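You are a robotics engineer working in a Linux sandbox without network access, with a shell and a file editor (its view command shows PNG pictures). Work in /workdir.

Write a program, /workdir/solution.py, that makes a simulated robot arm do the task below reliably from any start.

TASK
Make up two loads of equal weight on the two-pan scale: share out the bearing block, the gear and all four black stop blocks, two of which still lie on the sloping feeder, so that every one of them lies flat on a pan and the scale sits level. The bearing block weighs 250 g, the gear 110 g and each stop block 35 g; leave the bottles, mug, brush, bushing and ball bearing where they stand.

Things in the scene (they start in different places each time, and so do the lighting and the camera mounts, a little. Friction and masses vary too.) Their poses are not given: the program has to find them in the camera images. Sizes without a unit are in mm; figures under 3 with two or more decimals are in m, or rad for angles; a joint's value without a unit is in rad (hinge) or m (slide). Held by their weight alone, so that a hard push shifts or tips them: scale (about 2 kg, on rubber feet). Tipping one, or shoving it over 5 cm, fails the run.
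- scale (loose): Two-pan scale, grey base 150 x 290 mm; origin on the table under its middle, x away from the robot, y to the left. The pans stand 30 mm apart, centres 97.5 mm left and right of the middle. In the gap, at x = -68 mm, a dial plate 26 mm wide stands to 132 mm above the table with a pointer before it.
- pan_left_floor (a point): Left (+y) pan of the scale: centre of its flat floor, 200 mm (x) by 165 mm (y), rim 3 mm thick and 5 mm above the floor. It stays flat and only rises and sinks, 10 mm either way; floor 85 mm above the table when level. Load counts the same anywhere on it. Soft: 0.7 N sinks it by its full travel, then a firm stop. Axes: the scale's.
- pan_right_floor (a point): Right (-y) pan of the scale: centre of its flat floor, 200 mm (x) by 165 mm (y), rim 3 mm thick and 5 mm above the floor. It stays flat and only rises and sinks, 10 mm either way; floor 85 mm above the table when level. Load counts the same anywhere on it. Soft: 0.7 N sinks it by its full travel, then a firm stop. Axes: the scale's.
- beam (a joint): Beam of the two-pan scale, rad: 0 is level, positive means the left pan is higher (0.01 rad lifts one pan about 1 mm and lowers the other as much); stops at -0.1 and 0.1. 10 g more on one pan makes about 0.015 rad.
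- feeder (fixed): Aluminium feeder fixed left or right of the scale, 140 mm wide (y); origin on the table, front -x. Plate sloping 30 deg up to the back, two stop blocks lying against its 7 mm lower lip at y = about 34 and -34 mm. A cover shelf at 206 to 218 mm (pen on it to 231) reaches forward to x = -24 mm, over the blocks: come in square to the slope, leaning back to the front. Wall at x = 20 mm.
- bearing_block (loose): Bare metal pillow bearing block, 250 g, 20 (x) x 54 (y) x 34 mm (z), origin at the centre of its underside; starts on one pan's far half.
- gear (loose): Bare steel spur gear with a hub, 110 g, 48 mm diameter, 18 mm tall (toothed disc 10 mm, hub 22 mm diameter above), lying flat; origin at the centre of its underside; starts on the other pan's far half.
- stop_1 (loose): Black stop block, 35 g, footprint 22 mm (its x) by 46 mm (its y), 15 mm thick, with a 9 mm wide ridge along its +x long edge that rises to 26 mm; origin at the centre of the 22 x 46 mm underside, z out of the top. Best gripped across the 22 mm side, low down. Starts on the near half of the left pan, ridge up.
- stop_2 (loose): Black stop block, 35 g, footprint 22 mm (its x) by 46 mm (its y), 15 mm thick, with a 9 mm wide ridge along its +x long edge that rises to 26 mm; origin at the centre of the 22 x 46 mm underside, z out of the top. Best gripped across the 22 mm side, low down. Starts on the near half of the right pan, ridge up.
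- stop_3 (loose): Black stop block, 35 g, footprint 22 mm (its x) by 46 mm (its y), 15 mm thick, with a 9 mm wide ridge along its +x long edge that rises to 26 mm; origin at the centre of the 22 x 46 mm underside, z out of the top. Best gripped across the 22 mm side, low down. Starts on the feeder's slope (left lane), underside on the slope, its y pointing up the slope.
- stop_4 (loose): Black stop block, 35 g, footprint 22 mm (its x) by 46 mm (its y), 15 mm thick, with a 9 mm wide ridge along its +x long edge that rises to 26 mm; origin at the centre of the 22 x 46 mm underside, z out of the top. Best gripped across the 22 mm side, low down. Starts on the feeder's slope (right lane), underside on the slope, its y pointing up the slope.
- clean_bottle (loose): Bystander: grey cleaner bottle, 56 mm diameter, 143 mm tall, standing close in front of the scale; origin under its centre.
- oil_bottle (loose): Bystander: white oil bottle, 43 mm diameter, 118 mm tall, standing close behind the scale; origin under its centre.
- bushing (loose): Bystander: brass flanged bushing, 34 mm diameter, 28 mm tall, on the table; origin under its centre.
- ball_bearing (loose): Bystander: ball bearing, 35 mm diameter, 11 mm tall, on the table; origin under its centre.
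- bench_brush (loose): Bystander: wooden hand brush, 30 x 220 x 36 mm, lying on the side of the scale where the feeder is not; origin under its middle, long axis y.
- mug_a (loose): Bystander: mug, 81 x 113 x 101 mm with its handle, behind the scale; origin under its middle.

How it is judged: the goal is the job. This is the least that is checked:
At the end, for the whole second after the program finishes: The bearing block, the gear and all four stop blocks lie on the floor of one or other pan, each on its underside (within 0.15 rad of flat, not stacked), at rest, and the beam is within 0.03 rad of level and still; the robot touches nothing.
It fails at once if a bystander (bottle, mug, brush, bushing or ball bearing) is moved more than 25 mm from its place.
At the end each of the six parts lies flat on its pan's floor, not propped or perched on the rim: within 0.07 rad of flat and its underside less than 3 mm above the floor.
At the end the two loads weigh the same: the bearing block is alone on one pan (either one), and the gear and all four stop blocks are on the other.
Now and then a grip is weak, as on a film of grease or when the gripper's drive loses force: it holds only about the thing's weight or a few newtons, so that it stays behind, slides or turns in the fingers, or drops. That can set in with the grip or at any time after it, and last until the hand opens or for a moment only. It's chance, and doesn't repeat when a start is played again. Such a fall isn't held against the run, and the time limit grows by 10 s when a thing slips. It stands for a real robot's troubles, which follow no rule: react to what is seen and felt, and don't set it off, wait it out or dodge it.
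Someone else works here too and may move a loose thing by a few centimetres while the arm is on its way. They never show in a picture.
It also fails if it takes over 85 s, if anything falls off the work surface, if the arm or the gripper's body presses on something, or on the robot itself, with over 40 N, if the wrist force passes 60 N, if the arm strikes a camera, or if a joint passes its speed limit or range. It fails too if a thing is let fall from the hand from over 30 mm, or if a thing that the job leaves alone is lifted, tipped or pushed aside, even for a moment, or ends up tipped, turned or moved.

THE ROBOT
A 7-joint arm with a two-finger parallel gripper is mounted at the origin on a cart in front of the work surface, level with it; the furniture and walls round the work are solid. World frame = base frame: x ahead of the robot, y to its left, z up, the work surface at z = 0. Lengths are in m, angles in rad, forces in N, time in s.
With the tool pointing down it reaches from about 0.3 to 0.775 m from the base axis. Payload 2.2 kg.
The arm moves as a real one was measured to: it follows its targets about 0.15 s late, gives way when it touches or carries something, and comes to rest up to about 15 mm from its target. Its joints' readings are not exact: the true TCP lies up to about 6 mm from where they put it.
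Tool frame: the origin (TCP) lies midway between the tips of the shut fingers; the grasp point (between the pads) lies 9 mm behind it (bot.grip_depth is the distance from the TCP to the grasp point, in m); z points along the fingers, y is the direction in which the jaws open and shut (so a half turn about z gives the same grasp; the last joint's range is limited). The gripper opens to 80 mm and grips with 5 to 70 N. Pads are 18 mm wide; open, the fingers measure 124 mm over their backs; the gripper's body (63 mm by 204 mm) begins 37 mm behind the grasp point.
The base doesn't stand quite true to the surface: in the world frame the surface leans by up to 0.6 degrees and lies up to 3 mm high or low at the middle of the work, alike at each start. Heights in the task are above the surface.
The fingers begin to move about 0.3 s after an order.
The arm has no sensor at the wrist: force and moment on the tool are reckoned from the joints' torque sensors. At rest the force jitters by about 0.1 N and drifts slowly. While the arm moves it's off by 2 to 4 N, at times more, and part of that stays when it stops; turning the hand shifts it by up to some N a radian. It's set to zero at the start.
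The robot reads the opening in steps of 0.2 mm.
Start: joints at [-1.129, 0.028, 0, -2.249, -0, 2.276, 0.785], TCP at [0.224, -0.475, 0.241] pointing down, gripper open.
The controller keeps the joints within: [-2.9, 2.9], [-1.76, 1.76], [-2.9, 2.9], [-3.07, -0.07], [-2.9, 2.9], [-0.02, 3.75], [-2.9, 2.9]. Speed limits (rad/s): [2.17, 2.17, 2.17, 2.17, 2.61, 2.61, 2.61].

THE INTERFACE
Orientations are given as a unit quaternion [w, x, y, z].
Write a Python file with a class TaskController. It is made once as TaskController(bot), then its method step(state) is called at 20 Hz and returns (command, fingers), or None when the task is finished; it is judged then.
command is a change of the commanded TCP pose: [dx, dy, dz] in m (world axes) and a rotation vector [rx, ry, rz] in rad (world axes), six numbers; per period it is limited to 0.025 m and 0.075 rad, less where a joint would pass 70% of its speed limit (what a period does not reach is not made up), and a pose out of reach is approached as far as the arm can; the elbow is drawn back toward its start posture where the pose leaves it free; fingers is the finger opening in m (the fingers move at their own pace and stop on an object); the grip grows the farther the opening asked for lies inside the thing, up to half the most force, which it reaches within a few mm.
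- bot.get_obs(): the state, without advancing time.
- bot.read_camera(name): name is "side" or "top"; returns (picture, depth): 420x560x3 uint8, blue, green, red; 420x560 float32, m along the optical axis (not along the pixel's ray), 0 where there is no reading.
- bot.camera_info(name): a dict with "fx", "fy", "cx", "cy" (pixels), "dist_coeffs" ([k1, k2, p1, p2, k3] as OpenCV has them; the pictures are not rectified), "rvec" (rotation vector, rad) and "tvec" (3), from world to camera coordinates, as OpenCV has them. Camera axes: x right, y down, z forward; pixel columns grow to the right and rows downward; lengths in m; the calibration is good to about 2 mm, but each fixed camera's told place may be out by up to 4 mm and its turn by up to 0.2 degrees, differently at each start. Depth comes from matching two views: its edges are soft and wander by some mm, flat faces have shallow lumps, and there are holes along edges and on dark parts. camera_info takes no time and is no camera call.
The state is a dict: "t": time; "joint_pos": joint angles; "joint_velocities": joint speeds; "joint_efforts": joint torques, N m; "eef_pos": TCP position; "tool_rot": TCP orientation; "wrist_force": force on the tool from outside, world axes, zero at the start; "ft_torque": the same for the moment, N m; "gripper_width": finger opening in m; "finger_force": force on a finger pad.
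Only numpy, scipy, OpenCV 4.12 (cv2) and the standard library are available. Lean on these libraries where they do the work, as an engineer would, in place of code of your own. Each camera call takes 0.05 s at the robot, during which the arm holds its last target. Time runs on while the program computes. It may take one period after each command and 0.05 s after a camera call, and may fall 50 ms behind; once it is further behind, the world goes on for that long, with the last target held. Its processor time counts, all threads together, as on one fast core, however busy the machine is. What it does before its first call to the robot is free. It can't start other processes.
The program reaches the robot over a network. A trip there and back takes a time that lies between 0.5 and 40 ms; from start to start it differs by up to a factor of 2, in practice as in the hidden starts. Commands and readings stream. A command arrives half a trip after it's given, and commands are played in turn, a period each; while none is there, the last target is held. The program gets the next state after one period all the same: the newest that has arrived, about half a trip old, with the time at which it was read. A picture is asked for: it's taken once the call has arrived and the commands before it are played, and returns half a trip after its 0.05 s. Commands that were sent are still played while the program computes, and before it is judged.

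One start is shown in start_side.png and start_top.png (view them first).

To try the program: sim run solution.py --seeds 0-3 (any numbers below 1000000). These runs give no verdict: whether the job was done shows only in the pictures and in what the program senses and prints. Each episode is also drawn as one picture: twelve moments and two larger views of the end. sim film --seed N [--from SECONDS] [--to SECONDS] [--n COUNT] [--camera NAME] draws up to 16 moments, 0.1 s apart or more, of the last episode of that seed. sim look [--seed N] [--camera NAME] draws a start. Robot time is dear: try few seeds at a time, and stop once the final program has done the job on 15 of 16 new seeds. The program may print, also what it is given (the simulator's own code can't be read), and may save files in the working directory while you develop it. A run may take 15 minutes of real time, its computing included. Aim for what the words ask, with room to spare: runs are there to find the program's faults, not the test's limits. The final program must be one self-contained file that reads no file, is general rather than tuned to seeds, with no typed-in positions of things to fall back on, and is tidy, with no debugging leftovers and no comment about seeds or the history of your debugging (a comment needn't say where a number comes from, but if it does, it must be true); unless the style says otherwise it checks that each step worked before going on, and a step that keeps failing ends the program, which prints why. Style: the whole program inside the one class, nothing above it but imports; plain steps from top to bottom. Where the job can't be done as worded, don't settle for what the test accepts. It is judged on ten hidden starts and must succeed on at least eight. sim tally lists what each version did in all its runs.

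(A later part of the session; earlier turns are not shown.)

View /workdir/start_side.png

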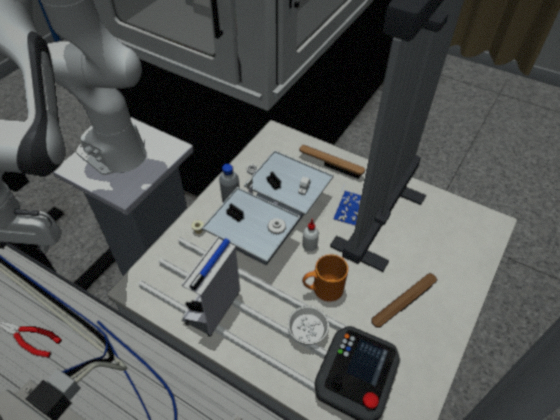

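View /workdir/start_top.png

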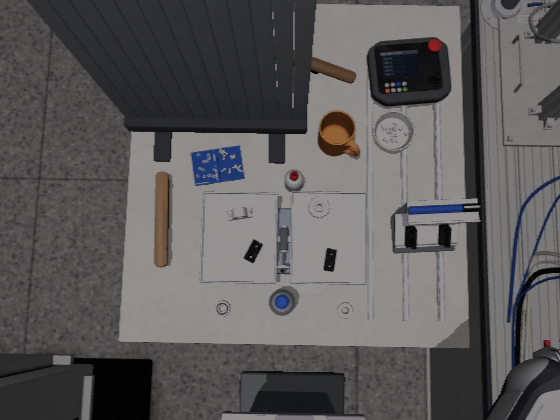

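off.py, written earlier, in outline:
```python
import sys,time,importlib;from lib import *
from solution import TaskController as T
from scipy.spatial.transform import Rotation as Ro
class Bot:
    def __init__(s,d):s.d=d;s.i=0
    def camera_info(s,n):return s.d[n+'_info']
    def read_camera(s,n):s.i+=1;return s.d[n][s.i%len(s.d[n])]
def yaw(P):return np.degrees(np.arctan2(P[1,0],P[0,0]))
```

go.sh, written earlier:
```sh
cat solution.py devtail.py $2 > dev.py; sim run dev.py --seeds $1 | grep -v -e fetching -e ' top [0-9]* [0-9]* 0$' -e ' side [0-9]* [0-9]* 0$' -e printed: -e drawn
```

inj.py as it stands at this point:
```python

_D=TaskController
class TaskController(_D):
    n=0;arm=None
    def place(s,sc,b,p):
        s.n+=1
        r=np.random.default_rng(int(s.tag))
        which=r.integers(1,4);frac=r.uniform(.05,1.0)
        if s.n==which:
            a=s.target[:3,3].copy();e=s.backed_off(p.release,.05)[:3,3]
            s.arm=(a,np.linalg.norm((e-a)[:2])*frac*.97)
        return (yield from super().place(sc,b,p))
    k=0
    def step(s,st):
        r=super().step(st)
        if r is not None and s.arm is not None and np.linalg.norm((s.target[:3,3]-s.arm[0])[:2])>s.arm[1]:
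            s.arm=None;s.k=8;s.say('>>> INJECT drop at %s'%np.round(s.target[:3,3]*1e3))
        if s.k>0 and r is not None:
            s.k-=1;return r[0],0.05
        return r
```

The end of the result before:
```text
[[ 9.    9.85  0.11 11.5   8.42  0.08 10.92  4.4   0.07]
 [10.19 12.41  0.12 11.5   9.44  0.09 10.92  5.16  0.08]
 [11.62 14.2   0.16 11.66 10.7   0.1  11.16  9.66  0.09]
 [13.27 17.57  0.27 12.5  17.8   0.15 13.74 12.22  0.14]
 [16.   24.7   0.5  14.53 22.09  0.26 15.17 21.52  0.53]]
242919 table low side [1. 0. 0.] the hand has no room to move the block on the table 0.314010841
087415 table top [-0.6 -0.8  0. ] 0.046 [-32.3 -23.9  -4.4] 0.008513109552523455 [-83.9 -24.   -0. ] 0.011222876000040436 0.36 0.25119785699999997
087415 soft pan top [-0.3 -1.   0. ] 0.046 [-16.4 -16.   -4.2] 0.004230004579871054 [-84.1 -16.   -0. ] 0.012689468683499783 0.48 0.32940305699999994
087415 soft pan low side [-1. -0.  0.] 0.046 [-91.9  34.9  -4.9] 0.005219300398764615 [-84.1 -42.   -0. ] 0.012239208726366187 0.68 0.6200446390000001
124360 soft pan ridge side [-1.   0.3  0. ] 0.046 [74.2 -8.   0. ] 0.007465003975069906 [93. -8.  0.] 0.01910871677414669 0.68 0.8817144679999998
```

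```bash
cd /workdir; sed -i 's/s.k=8/s.k=4/; s/return r\[0\],0.05/return r[0],s.state["gripper_width"]*0+s.w0+.008/; s/        s.n+=1/        s.n+=1;s.w0=p.width/' inj.py
cat > inj2.py <<'E'

_D=TaskController
class TaskController(_D):
    n=0
    def plan_transfer(s,sc,b):
        s.n+=1
        if s.n==1:
            for v in sc.views.values(): v.brightness=np.roll(v.brightness,6,1)
            s.say('>>> fake stale picture')
        if s.n==(2 if int(s.tag)%2 else 3):
            d=b.pose[:3,0]*.024;b.pose[:3,3]+=d;b.foot=b.foot+d;s.last_alarm=s.from_frame(b.pose,s.BLOCK_MIDDLE);s.say('>>> unseen shift')
        return super().plan_transfer(sc,b)
E
bash go.sh 35-38 inj.py | grep -v -e lifted; bash go.sh 39-41 inj2.py | grep -v -e lifted
```

```text
seed 35: stopped at 18.04 s: the arm or the gripper's body pressed on something with over 40 N (arm forearm on tv_stand_c0) (18.04 s, 0.47 s of it while the program computed)
  peaks (forces smoothed over 0.04 s; joint_speed as a share of its limit): {'wrist_N': 9.63, 'joint_speed': 0.68}
    tag 087415
      0.0 s     floors 95.3 74.8 scale 537.1 14.9 | soft/under(-31,75,95) 0.08; firm/under(-55,-82,75) 0.09; feed/under(-37,-281,56) 0.17; feed/under(-36,-343,57) 0.26;
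      0.0 s     plan w22 [-17.   0.   0.] room 15 -> [-58. 137.  95.] [6. 0. 0.] room 18
      5.5 s     offset [0.  0.  2.5]
     14.5 s     floors 95.6 74.8 scale 536.9 14.8 | soft/under(-55,137,96) 0.08; soft/under(-31,75,96) 0.09; feed/under(-37,-345,56) 0.23; feed/under(-34,-281,58) 0.28; ERR [3.1 0.3 4.3]
     14.5 s     offset [-0.   0.   2.5]
     14.5 s     plan w22 [  9. -38.   3.] room 12 -> [  8. 144.  98.] [ 6. -8. -0.] room 11
seed 36: ran (42.12 s, 0.63 s of it while the program computed)
  peaks (forces smoothed over 0.04 s; joint_speed as a share of its limit): {'wrist_N': 11.33, 'joint_speed': 0.68}
    tag 300381
      0.0 s     floors 95.0 75.1 scale 523.9 9.4 | soft/under(-46,74,95) 0.12; firm/under(-35,-113,75) 0.13; feed/under(4,327,56) 0.16; feed/under(10,263,55) 0.24;
      0.0 s     plan w22 [-27.   0.   0.] room 16 -> [50. 58. 95.] [-26.   0.   0.] room 17
      4.7 s     offset [0.  0.  0.5]
      6.0 s     ! CONTACT F 4.4 ff 1.3 at [ 486. -102.   75.]
     13.7 s     floors 95.2 75.3 scale 523.8 9.4 | soft/under(-45,73,95) 0.12; soft/under(53,54,95) 0.13; feed/under(5,328,55) 0.17; feed/under(12,262,56) 0.27; ERR [ 2.  -4.3  4.2]
     13.7 s     offset [0.9 1.9 0.5]
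     13.7 s     plan w22 [ -1. -30.   3.] room 12 -> [-65. 137.  95.] [-1.  0.  0.] room 12
     19.4 s     offset [1.  1.9 0.5]
     23.5 s  >>> INJECT drop at [472. 214. 142.]
     23.9 s     ! force fell 0.4 w 23.6 z 142
     24.4 s  the block slipped out of the fingers on the way
     25.6 s     floors 90.8 79.7 scale 524.3 9.3 | soft/under(53,53,91) 0.11; soft/under(-63,157,91) 0.12; soft/under(-45,74,91) 0.15; feed/under(11,263,54) 0.27; ERR [ 1.9 19.6 -0.4]
     25.6 s     plan w22 [  3. -22. -10.] room 14 -> [ -0. 108.  96.] [-1.  8.  0.] room 12
     30.2 s     offset [2.9 1.9 0.5]
     39.3 s     floors 86.2 84.7 scale 524.0 9.5 | soft/under(-2,111,86) 0.09; soft/under(53,53,86) 0.12; soft/under(-63,156,86) 0.13; soft/under(-45,74,86) 0.15; ERR [-2.2  2.5 -0.6]
     39.3 s     offset [2.9 0.1 0.5]
     40.5 s  done: four blocks lie with the gear and the scale is level
    max travel dev 15
seed 37: ran (51.37 s, 1.28 s of it while the program computed)
  peaks (forces smoothed over 0.04 s; joint_speed as a share of its limit): {'wrist_N': 14.08, 'joint_speed': 0.68}
    tag 124360
      0.0 s     floors 74.4 93.5 scale 562.3 21.7 | soft/under(-36,-108,93) 0.10; firm/under(-59,120,74) 0.12; feed/under(1,327,57) 0.14; feed/under(-9,258,57) 0.29;
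      0.0 s     plan w22 [ -2. -16. -10.] room 15 -> [  29. -137.  100.] [  3. -16.  -0.] room 18
      6.7 s     offset [0.  0.  1.1]
     10.3 s  >>> INJECT drop at [ 581. -108.  151.]
     10.7 s     ! force fell 8.7 w 22.8 z 143
     11.5 s  the block slipped out of the fingers over the pan
     13.4 s     floors 74.0 93.9 scale 562.1 22.6 | soft/under(-35,-108,94) 0.11; soft/under(14,-114,94) 0.12; feed/under(-0,326,56) 0.18; feed/under(-8,258,57) 0.28; ERR [-16.   23.    4.4]
     13.4 s     plan w22 [ -4. -30.  -1.] room 14 -> [  65. -144.   94.] [3. 0. 0.] room 11
     20.0 s     offset [-3.4  0.   1.1]
     32.3 s     floors 79.1 89.1 scale 562.6 22.2 | soft/under(-36,-108,89) 0.09; soft/under(63,-140,89) 0.11; soft/under(13,-114,89) 0.12; feed/under(-9,258,56) 0.21; ERR [-2.   3.8 -0.8]
     32.3 s     offset [-3.3 -2.7  1.1]
     32.3 s     plan w22 [ -5. -22.  -5.] room 13 -> [ 14. -58.  91.] [28.  8.  0.] room 14
     38.3 s     offset [-3.5 -2.7  1.1]
     48.3 s     floors 84.3 84.5 scale 562.0 22.2 | soft/under(12,-54,84) 0.11; soft/under(63,-140,84) 0.11; soft/under(-35,-108,84) 0.12; soft/under(14,-114,84) 0.15; ERR [-3.8  3.8 -0.6]
     48.3 s     offset [-1.8 -5.9  1.1]
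     49.7 s  done: four blocks lie with the gear and the scale is level
    max travel dev 14
seed 38: ran (14.86 s, 0.76 s of it while the program computed)
  peaks (forces smoothed over 0.04 s; joint_speed as a share of its limit): {'wrist_N': 9.6, 'joint_speed': 0.45}
    tag 241910
      0.0 s     floors 75.7 94.0 scale 548.1 10.7 | soft/under(-50,-126,94) 0.10; firm/under(-38,85,76) 0.10; feed/under(37,-273,54) 0.18; feed/under(35,-342,54) 0.21;
      0.0 s     plan w22 [20.  0.  0.] room 16 -> [ 58. -58.  94.] [2. 0. 0.] room 18
      6.0 s     offset [0.  0.  3.7]
      9.6 s  >>> INJECT drop at [534.  57. 141.]
     10.0 s     ! force fell 0.0 w 22.2 z 149
     11.1 s  the block slipped out of the fingers on the way
     12.7 s     floors 75.3 94.0 scale 548.4 10.2 | soft/under(-52,-125,94) 0.10; tabl/ridge(107,-72,11) 0.14; feed/under(34,-273,54) 0.17; feed/under(31,-341,54) 0.20; ERR [ 50.7 -12.4 -79. ]
    Stopped: the hand has no room to move the block on the table
    max travel dev 13
4 run
seed 39: ran (58.39 s, 1.81 s of it while the program computed)
  peaks (forces smoothed over 0.04 s; joint_speed as a share of its limit): {'wrist_N': 11.37, 'joint_speed': 0.69}
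    tag 338069
      0.0 s     floors 93.9 75.2 scale 548.4 15.1 | soft/under(-42,74,94) 0.15; firm/under(-51,-116,75) 0.16; feed/under(27,-269,56) 0.18; feed/under(26,-330,56) 0.29;
      0.0 s  >>> fake stale picture
      0.0 s     plan w22 [-28.   0.   0.] room 16 -> [29. 58. 94.] [-27.   0.   0.] room 16
      6.0 s     offset [ 0.   0.  -6.5]
     14.9 s     floors 94.0 75.0 scale 548.0 14.9 | soft/under(-44,73,94) 0.14; soft/under(32,55,94) 0.20; feed/under(30,-269,57) 0.22; feed/under(28,-330,57) 0.25; ERR [ 3.1 -2.9  4.1]
     14.9 s     offset [ 0.4  0.8 -6.5]
     14.9 s  >>> unseen shift
     14.9 s     plan w22 [ -0. -30.  -2.] room 16 -> [-58. 137.  94.] [-2.  0.  0.] room 18
     20.5 s  the fingertips did not meet the surface where it was seen
     21.7 s     ! CONTACT F 10.7 ff 0.0 at [ 550. -337.   77.]
     23.9 s     floors 94.1 75.1 scale 548.0 14.8 | soft/under(-43,74,94) 0.16; feed/under(29,-269,56) 0.18; soft/under(32,56,94) 0.22; feed/under(29,-327,56) 0.27;
     23.9 s     plan w22 [ -1. -30.   9.] room 9 -> [-58. 137.  97.] [-2.  0.  0.] room 18
     28.9 s     offset [ 2.3  0.8 -6.5]
     39.4 s     floors 89.4 80.0 scale 547.6 15.4 | soft/under(-57,133,89) 0.13; soft/under(-43,73,89) 0.15; soft/under(33,55,89) 0.16; feed/under(29,-270,54) 0.23; ERR [-1.1 -4.1 -0.7]
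     39.4 s     offset [ 2.5  3.7 -6.5]
     39.4 s     plan w22 [  3. -30.   7.] room 15 -> [  5. 123.  93.] [-2.  0.  0.] room 11
     45.3 s     offset [ 0.7  3.7 -6.5]
     55.4 s     floors 84.4 85.0 scale 548.1 14.6 | soft/under(-59,133,84) 0.13; soft/under(-0,124,84) 0.14; soft/under(-44,73,84) 0.17; soft/under(32,56,84) 0.18; ERR [ 1.6  0.3 -1. ]
     55.4 s     offset [ 0.7  3.4 -6.5]
     56.8 s  done: four blocks lie with the gear and the scale is level
    max travel dev 15
seed 40: ran (59.16 s, 2.03 s of it while the program computed)
  peaks (forces smoothed over 0.04 s; joint_speed as a share of its limit): {'wrist_N': 11.22, 'joint_speed': 0.7}
    tag 140652
      0.1 s     floors 94.4 74.7 scale 553.9 16.3 | firm/under(-43,-112,75) 0.08; soft/under(-51,104,94) 0.08; feed/under(45,-272,53) 0.16; feed/under(48,-334,53) 0.17;
      0.1 s  >>> fake stale picture
      0.1 s     plan w22 [-21.   0.   0.] room 16 -> [ 0. 58. 94.] [-6.  0.  0.] room 15
      5.8 s     offset [0.  0.  1.5]
     15.3 s     floors 94.9 74.6 scale 553.9 15.9 | soft/under(-51,104,95) 0.08; feed/under(43,-271,53) 0.14; soft/under(-1,52,95) 0.16; feed/under(48,-333,54) 0.19; ERR [-1.5 -6.   4.5]
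     15.3 s     offset [0.5 4.2 1.5]
     15.3 s     plan w22 [  1. -22.  -2.] room 9 -> [-66.  50.  96.] [19.  8.  0.] room 10
     21.7 s     offset [6.5 4.2 1.5]
     31.0 s     floors 90.4 79.0 scale 553.7 16.2 | soft/under(-50,104,90) 0.10; soft/under(-60,52,90) 0.12; soft/under(-0,52,90) 0.13; feed/under(45,-271,52) 0.15; ERR [ 5.2  1.6 -0.5]
     31.0 s     offset [6.4 4.4 1.5]
     31.0 s  >>> unseen shift
     31.0 s     plan w22 [  5. -30.  -4.] room 14 -> [  7. 137.  90.] [-6.  0. -0.] room 17
     36.3 s  the fingertips did not meet the surface where it was seen
     37.6 s     ! CONTACT F 9.6 ff 0.0 at [ 555. -281.   79.]
     39.8 s     floors 90.4 79.2 scale 553.8 16.1 | soft/under(-50,104,90) 0.08; soft/under(-1,51,90) 0.11; soft/under(-60,52,90) 0.12; feed/under(43,-267,52) 0.18;
     39.8 s     plan w22 [  5. -30.   6.] room 14 -> [ 19. 130.  94.] [-6.  0.  0.] room 19
     45.3 s     offset [5.1 4.4 1.5]
     56.2 s     floors 86.0 84.0 scale 553.5 16.3 | soft/under(-50,104,86) 0.08; soft/under(-59,53,86) 0.10; soft/under(18,127,86) 0.12; soft/under(-0,52,86) 0.13; ERR [ 2.1 -2.4 -0.5]
     56.2 s     offset [5.3 5.9 1.5]
     57.5 s  done: four blocks lie with the gear and the scale is level
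    max travel dev 15
seed 41: ran (55.19 s, 1.32 s of it while the program computed)
  peaks (forces smoothed over 0.04 s; joint_speed as a share of its limit): {'wrist_N': 11.76, 'joint_speed': 0.7}
    tag 113339
      0.0 s     floors 94.2 74.2 scale 522.1 29.7 | firm/under(-46,-76,74) 0.13; soft/under(-45,77,94) 0.14; feed/under(14,-353,54) 0.19; feed/under(22,-289,54) 0.26;
      0.0 s  >>> fake stale picture
      0.0 s     plan w22 [21. 16. 10.] room 12 -> [-58. 137. 101.] [31. 16.  0.] room 17
      5.6 s     offset [0. 0. 4.]
     13.4 s     floors 94.0 74.2 scale 521.5 30.4 | soft/under(-57,139,94) 0.14; soft/under(-44,76,94) 0.14; feed/under(14,-354,54) 0.19; feed/under(23,-289,55) 0.25; ERR [-0.4  2.5  3.8]
     13.4 s     offset [ 0.8 -1.4  4. ]
     13.4 s  >>> unseen shift
     13.4 s     plan w22 [ -1. -30.   0.] room 16 -> [  7. 137.  94.] [6. 0. 0.] room 13
     19.2 s  the fingertips did not meet the surface where it was seen
     20.5 s     ! CONTACT F 11.1 ff 0.0 at [ 554. -344.   85.]
     22.5 s     floors 94.0 74.0 scale 522.0 30.0 | soft/under(-57,140,94) 0.14; soft/under(-45,76,94) 0.14; feed/under(13,-349,53) 0.21; feed/under(21,-289,54) 0.27;
     22.5 s     plan w22 [  2. -22.   9.] room 11 -> [28. 65. 99.] [6. 8. 0.] room 21
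     27.4 s     offset [ 0.8 -1.4  4. ]
     36.8 s     floors 89.2 79.2 scale 522.0 30.3 | soft/under(28,66,89) 0.09; soft/under(-57,139,89) 0.13; soft/under(-44,76,89) 0.16; feed/under(21,-288,52) 0.29; ERR [-1.   0.9 -0.8]
     36.8 s     offset [ 0.9 -2.1  4. ]
     36.8 s     plan w22 [  4. -30.   7.] room 15 -> [  7. 137.  93.] [6. 0. 0.] room 14
     42.8 s     offset [-2.1 -2.1  4. ]
     45.1 s     ! CONTACT F 10.2 ff 35.0 at [ 551. -263.   83.]
     52.2 s     floors 84.5 84.1 scale 522.5 30.1 | soft/under(28,65,84) 0.09; soft/under(12,137,84) 0.12; soft/under(-57,140,84) 0.14; soft/under(-45,76,84) 0.14; ERR [ 5.3  0.2 -0.7]
     52.2 s     offset [-2.2 -1.8  4. ]
     53.6 s  done: four blocks lie with the gear and the scale is level
    max travel dev 16
3 run
```

```bash
cd /workdir; sim film --seed 35 --from 14.5 --to 18.1 --n 8 --camera side; cat > jq.py <<'E'
from off import *
import glob
np.set_printoptions(precision=2)
for f in sorted(glob.glob('logs/*.pkl')):
    L=pickle.load(open(f,'rb'))['log'];Q=np.array([l[0]['joint_pos'] for l in L[60:]]);print(f[-10:-4],Q.min(0),Q.max(0))
E
python3 jq.py
```

View /workdir/pics/part_0_35.png

```text
picture: /workdir/pics/part_1_35.png
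051605 [-0.21 -0.5  -0.53 -2.82 -1.09  2.32  0.54] [ 1.06  0.72  0.41 -1.87  0.14  2.98  2.37]
060711 [-0.29 -0.52 -0.43 -2.83 -1.06  2.32 -1.11] [ 0.97  0.71  0.42 -1.86  0.25  2.98  2.36]
072680 [-1.02 -0.5  -0.32 -2.81 -0.53  2.32 -0.92] [ 0.31  0.66  0.53 -1.98  1.15  3.01  1.83]
087415 [-1.85 -0.92 -2.4  -2.99 -1.04  1.95 -1.1 ] [ 1.84  0.7   2.24 -1.85  1.29  3.68  2.88]
094330 [-1.03 -0.47 -0.44 -2.8  -0.12  2.32 -0.87] [ 0.33  0.69  0.55 -1.98  1.29  3.18  1.85]
113339 [-0.87 -0.48 -0.51 -2.81 -0.12  2.08 -0.9 ] [ 0.36  0.65  0.29 -1.96  1.23  2.96  1.2 ]
113796 [-0.27 -0.49 -0.48 -2.82 -1.17  2.24  0.48] [ 1.02  0.67  0.47 -1.95  0.1   3.08  2.38]
124360 [-0.52 -0.52 -0.37 -2.85 -1.18  2.24  0.26] [ 0.97  0.62  0.8  -1.81  0.16  2.95  2.52]
134088 [-0.83 -0.5  -0.4  -2.82 -0.19  2.12 -0.98] [ 0.12  0.58  0.4  -2.03  1.36  2.98  2.4 ]
138000 [-1.02 -0.52 -0.35 -2.84 -0.32  1.87 -0.88] [ 0.14  0.68  0.51 -1.84  1.17  3.09  2.2 ]
140652 [-0.89 -0.48 -0.32 -2.8  -0.13  2.31 -0.94] [ 0.31  0.65  0.44 -1.93  1.25  3.1   1.2 ]
205792 [-0.29 -0.51 -0.36 -2.84 -1.34  2.22 -0.08] [ 0.94  0.6   0.65 -1.95  0.09  3.05  2.56]
241910 [-0.21 -0.49 -0.06 -2.82 -0.14  2.33  0.63] [ 0.11  0.43  0.37 -1.97  0.04  2.68  0.74]
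242919 [-1.02 -0.51 -0.34 -2.82 -0.12  2.32 -0.88] [ 0.18  0.67  0.48 -1.99  1.13  3.04  0.96]
262336 [-1.01 -0.51 -0.57 -2.81 -0.25  1.89 -0.98] [ 0.49  0.64  0.5  -1.82  1.22  3.1   1.46]
263096 [-1.02 -0.49 -0.29 -2.81 -0.16  2.07 -0.8 ] [ 0.18  0.69  0.5  -1.55  1.08  3.05  2.05]
278901 [-1.   -0.5  -0.22 -2.8  -0.3   2.29 -0.78] [ 0.24  0.67  0.44 -1.98  1.08  2.98  2.06]
300381 [-0.44 -0.5  -0.52 -2.81 -1.25  2.22  0.91] [ 1.06  0.63  0.31 -2.04  0.15  3.14  2.55]
306613 [-1.09 -0.51 -0.33 -2.82 -0.24  1.92 -1.02] [ 0.18  0.68  0.5  -1.53  1.26  3.06  1.77]
337039 [-0.32 -0.5  -0.41 -2.83 -1.34  2.32 -0.81] [ 0.97  0.61  0.59 -1.97  0.09  3.05  2.59]
338069 [-0.99 -0.47 -0.5  -2.81 -0.15  2.32 -0.9 ] [ 0.33  0.65  0.45 -2.    1.27  3.03  1.41]
341062 [-0.88 -0.5  -0.42 -2.82 -0.03  2.25 -0.86] [ 0.31  0.65  0.35 -1.97  1.26  3.    1.17]
343455 [-0.85 -0.42 -0.54 -2.8  -0.14  2.12 -0.88] [ 0.3   0.65  0.31 -1.67  1.14  2.89  1.84]
347931 [-1.04 -0.52 -0.29 -2.83 -0.3   2.32 -0.78] [ 0.29  0.72  0.54 -1.95  1.09  3.11  1.99]
```

```text
The path /workdir/pics/part_0_35.png does not exist. Please provide a valid path.
```

View /workdir/pics/part_1_35.png

```bash
cd /workdir; python3 - <<'E'
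from off import *
np.set_printoptions(precision=2)
L=pickle.load(open('logs/087415.pkl','rb'))['log']
for st,T_,H,f in L[::4]:
    if 14<st['t']<29:print('%.1f'%st['t'],T_[:3,3],eul(T_),st['joint_pos'])
E
```

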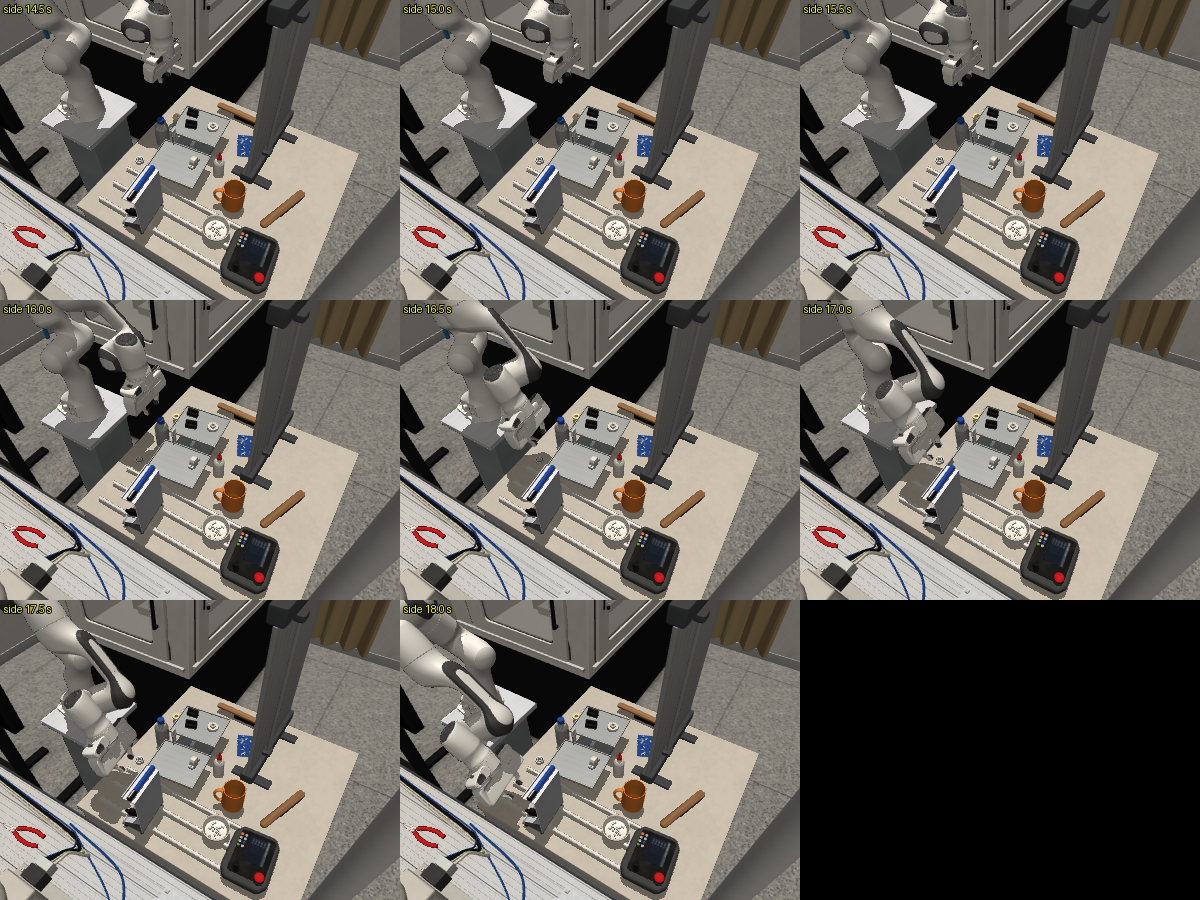

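```text
14.0 [0.35 0.15 0.23] [ 0.  0. -0.] [ 0.3  -0.4   0.1  -2.73  0.05  2.33  1.14]
14.8 [0.35 0.14 0.23] [ 0.05 -0.21  0.01] [ 0.3  -0.42  0.1  -2.75  0.05  2.33  1.14]
15.0 [0.36 0.12 0.22] [ 0.45 -1.76  0.04] [ 0.3  -0.42  0.09 -2.75  0.05  2.34  1.14]
15.2 [0.37 0.07 0.22] [ 1.16 -4.54  0.08] [ 0.29 -0.42  0.04 -2.76  0.02  2.37  1.11]
15.4 [0.39 0.01 0.21] [ 2.09 -8.21  0.08] [ 0.24 -0.41 -0.03 -2.79 -0.02  2.46  1.01]
15.6 [ 0.41 -0.05  0.19] [  3.18 -12.41   0.  ] [ 0.16 -0.38 -0.13 -2.83 -0.07  2.58  0.86]
15.8 [ 0.43 -0.12  0.18] [  4.22 -16.36  -0.14] [ 0.11 -0.3  -0.27 -2.83 -0.07  2.74  0.65]
16.0 [ 0.44 -0.16  0.17] [  4.92 -18.93  -0.28] [ 0.16 -0.2  -0.46 -2.78  0.11  2.87  0.33]
16.2 [ 0.45 -0.18  0.17] [  5.37 -20.52  -0.39] [ 0.3  -0.11 -0.63 -2.7   0.43  2.91 -0.03]
16.4 [ 0.45 -0.2   0.16] [  5.73 -21.82  -0.48] [ 0.34 -0.01 -0.67 -2.63  0.71  2.91 -0.31]
16.6 [ 0.46 -0.23  0.16] [  6.14 -23.24  -0.6 ] [ 0.3   0.05 -0.64 -2.58  0.84  2.88 -0.45]
16.8 [ 0.47 -0.25  0.15] [  6.65 -24.99  -0.76] [ 0.2   0.11 -0.59 -2.53  0.94  2.85 -0.58]
17.0 [ 0.48 -0.29  0.15] [  7.31 -27.18  -0.99] [ 0.1   0.16 -0.54 -2.46  1.03  2.81 -0.71]
17.2 [ 0.49 -0.32  0.14] [  7.97 -29.28  -1.24] [-0.02  0.23 -0.48 -2.38  1.12  2.76 -0.84]
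17.4 [ 0.49 -0.33  0.14] [  8.2  -29.97  -1.33] [-0.14  0.31 -0.43 -2.28  1.19  2.71 -0.95]
17.6 [ 0.49 -0.33  0.14] [  8.2  -29.97  -1.33] [-0.22  0.35 -0.38 -2.22  1.21  2.69 -0.99]
17.8 [ 0.49 -0.33  0.14] [  8.2  -29.97  -1.33] [-0.25  0.36 -0.35 -2.21  1.21  2.7  -0.99]
18.2 [ 0.49 -0.33  0.13] [  8.2  -29.97  -1.33] [-0.3   0.35 -0.3  -2.21  1.21  2.71 -0.99]
18.4 [ 0.5  -0.33  0.13] [  8.2  -29.97  -1.33] [-0.33  0.35 -0.26 -2.21  1.22  2.72 -1.01]
18.6 [ 0.5  -0.33  0.11] [  8.2  -29.97  -1.33] [-0.37  0.36 -0.21 -2.21  1.24  2.73 -1.03]
18.8 [ 0.51 -0.33  0.1 ] [  8.2  -29.97  -1.33] [-0.41  0.39 -0.17 -2.18  1.25  2.75 -1.05]
19.0 [ 0.52 -0.33  0.09] [  8.2  -29.97  -1.33] [-0.44  0.44 -0.12 -2.15  1.27  2.77 -1.06]
19.2 [ 0.52 -0.33  0.08] [  8.2  -29.97  -1.33] [-0.47  0.48 -0.08 -2.12  1.28  2.79 -1.07]
19.4 [ 0.53 -0.33  0.07] [  8.2  -29.97  -1.33] [-0.5   0.52 -0.05 -2.09  1.29  2.8  -1.08]
19.6 [ 0.53 -0.33  0.07] [  8.2  -29.97  -1.33] [-0.52  0.54 -0.02 -2.07  1.29  2.82 -1.09]
19.8 [ 0.53 -0.33  0.07] [  8.2  -29.97  -1.33] [-0.54  0.55  0.01 -2.06  1.29  2.83 -1.09]
20.0 [ 0.53 -0.33  0.06] [  8.2  -29.97  -1.33] [-0.56  0.56  0.03 -2.05  1.29  2.84 -1.09]
20.2 [ 0.54 -0.33  0.06] [  8.2  -29.97  -1.33] [-0.58  0.57  0.06 -2.05  1.29  2.86 -1.1 ]
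20.4 [ 0.54 -0.33  0.06] [  8.2  -29.97  -1.33] [-0.6   0.58  0.08 -2.04  1.28  2.87 -1.1 ]
20.6 [ 0.54 -0.33  0.05] [  8.2  -29.97  -1.33] [-0.62  0.6   0.1  -2.03  1.27  2.88 -1.1 ]
20.8 [ 0.54 -0.33  0.05] [  8.2  -29.97  -1.33] [-0.63  0.61  0.12 -2.03  1.26  2.89 -1.1 ]
21.0 [ 0.53 -0.33  0.06] [  8.2  -29.97  -1.33] [-0.65  0.61  0.14 -2.03  1.24  2.9  -1.09]
21.2 [ 0.53 -0.33  0.06] [  8.2  -29.97  -1.33] [-0.67  0.61  0.15 -2.03  1.22  2.9  -1.07]
21.4 [ 0.53 -0.33  0.06] [  8.2  -29.97  -1.33] [-0.68  0.61  0.17 -2.03  1.21  2.9  -1.06]
21.6 [ 0.53 -0.33  0.06] [  8.2  -29.97  -1.33] [-0.7   0.61  0.18 -2.03  1.19  2.9  -1.06]
21.8 [ 0.53 -0.33  0.06] [  8.2  -29.97  -1.33] [-0.71  0.61  0.2  -2.03  1.17  2.9  -1.06]
22.0 [ 0.53 -0.33  0.06] [  8.2  -29.97  -1.33] [-0.72  0.61  0.21 -2.04  1.16  2.91 -1.05]
22.2 [ 0.53 -0.33  0.06] [  8.2  -29.97  -1.33] [-0.73  0.61  0.22 -2.04  1.15  2.92 -1.03]
22.4 [ 0.53 -0.33  0.06] [  8.2  -29.97  -1.33] [-0.74  0.61  0.24 -2.04  1.13  2.93 -1.02]
22.6 [ 0.53 -0.33  0.06] [  8.2  -29.97  -1.33] [-0.76  0.6   0.25 -2.04  1.12  2.94 -1.01]
22.8 [ 0.53 -0.33  0.06] [  8.2  -29.97  -1.33] [-0.78  0.6   0.27 -2.05  1.11  2.95 -1.  ]
23.0 [ 0.53 -0.33  0.06] [  8.2  -29.97  -1.33] [-0.79  0.6   0.28 -2.05  1.09  2.96 -0.99]
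23.2 [ 0.53 -0.33  0.06] [  8.2  -29.97  -1.33] [-0.8   0.6   0.29 -2.05  1.08  2.96 -0.98]
23.4 [ 0.53 -0.33  0.07] [  8.2  -29.97  -1.33] [-0.82  0.6   0.31 -2.06  1.07  2.97 -0.97]
23.6 [ 0.52 -0.33  0.08] [  8.2  -29.97  -1.33] [-0.83  0.6   0.32 -2.07  1.05  2.97 -0.96]
23.8 [ 0.51 -0.33  0.1 ] [  8.2  -29.97  -1.33] [-0.85  0.56  0.33 -2.1   1.03  2.97 -0.94]
24.0 [ 0.5  -0.33  0.12] [  8.2  -29.97  -1.33] [-0.87  0.5   0.33 -2.16  1.01  2.97 -0.9 ]
24.2 [ 0.49 -0.33  0.14] [  8.2  -29.97  -1.33] [-0.88  0.42  0.33 -2.21  0.99  2.94 -0.87]
24.4 [ 0.49 -0.33  0.14] [  8.19 -29.91  -1.33] [-0.9   0.37  0.33 -2.24  0.97  2.9  -0.86]
24.6 [ 0.48 -0.31  0.16] [  8.05 -28.45  -1.23] [-0.91  0.34  0.33 -2.26  0.96  2.88 -0.86]
24.8 [ 0.47 -0.27  0.18] [  7.79 -25.43  -1.03] [-0.9   0.3   0.33 -2.29  0.91  2.86 -0.8 ]
25.0 [ 0.47 -0.23  0.19] [  7.52 -22.18  -0.84] [-0.84  0.18  0.32 -2.39  0.8   2.84 -0.63]
25.2 [ 0.48 -0.19  0.19] [  7.32 -19.54  -0.71] [-0.76  0.05  0.31 -2.49  0.62  2.84 -0.36]
25.4 [ 0.49 -0.16  0.19] [  7.14 -17.11  -0.59] [-0.69  0.    0.31 -2.54  0.46  2.84 -0.14]
25.6 [ 0.5  -0.13  0.19] [  6.96 -14.55  -0.48] [-0.64  0.    0.32 -2.54  0.35  2.79  0.02]
25.8 [ 0.51 -0.09  0.19] [  6.77 -11.69  -0.36] [-0.58  0.    0.33 -2.53  0.26  2.75  0.18]
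26.0 [ 0.52 -0.04  0.19] [ 6.56 -8.51 -0.25] [-0.52  0.    0.35 -2.49  0.15  2.69  0.35]
26.2 [0.54 0.   0.18] [ 6.35 -5.08 -0.14] [-0.45  0.02  0.36 -2.45  0.06  2.62  0.52]
26.4 [0.57 0.05 0.17] [ 6.16 -1.91 -0.05] [-0.37  0.09  0.37 -2.35 -0.03  2.54  0.69]
26.6 [0.6  0.07 0.15] [ 6.06 -0.17 -0.  ] [-0.28  0.22  0.36 -2.21 -0.1   2.47  0.83]
26.8 [0.6  0.07 0.15] [6.05 0.   0.  ] [-0.21  0.38  0.33 -2.06 -0.15  2.41  0.89]
27.0 [0.6  0.07 0.15] [6.05 0.   0.  ] [-0.17  0.44  0.3  -1.99 -0.15  2.4   0.9 ]
27.2 [0.6  0.07 0.15] [6.05 0.   0.  ] [-0.15  0.43  0.28 -1.98 -0.15  2.38  0.9 ]
27.4 [0.6  0.07 0.14] [6.05 0.   0.  ] [-0.13  0.43  0.26 -1.98 -0.15  2.38  0.9 ]
27.6 [0.6  0.07 0.14] [6.05 0.   0.  ] [-0.11  0.42  0.24 -1.99 -0.15  2.38  0.9 ]
27.8 [0.6  0.07 0.12] [6.05 0.   0.  ] [-0.09  0.42  0.22 -2.   -0.15  2.39  0.9 ]
28.0 [0.6  0.07 0.11] [ 6.05  0.   -0.  ] [-0.07  0.43  0.2  -2.02 -0.15  2.43  0.9 ]
28.2 [0.6  0.07 0.1 ] [ 6.05  0.   -0.  ] [-0.05  0.46  0.18 -2.02 -0.15  2.46  0.9 ]
28.4 [0.6  0.07 0.1 ] [ 6.05  0.   -0.  ] [-0.04  0.48  0.16 -2.02 -0.15  2.49  0.9 ]
28.6 [0.6  0.07 0.1 ] [ 6.05  0.   -0.  ] [-0.03  0.49  0.15 -2.02 -0.14  2.51  0.9 ]
28.8 [0.6  0.07 0.1 ] [ 6.05  0.   -0.  ] [-0.02  0.49  0.15 -2.02 -0.13  2.51  0.9 ]
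29.0 [0.6  0.07 0.1 ] [ 6.05  0.   -0.  ] [-0.02  0.49  0.14 -2.01 -0.12  2.51  0.89]
```

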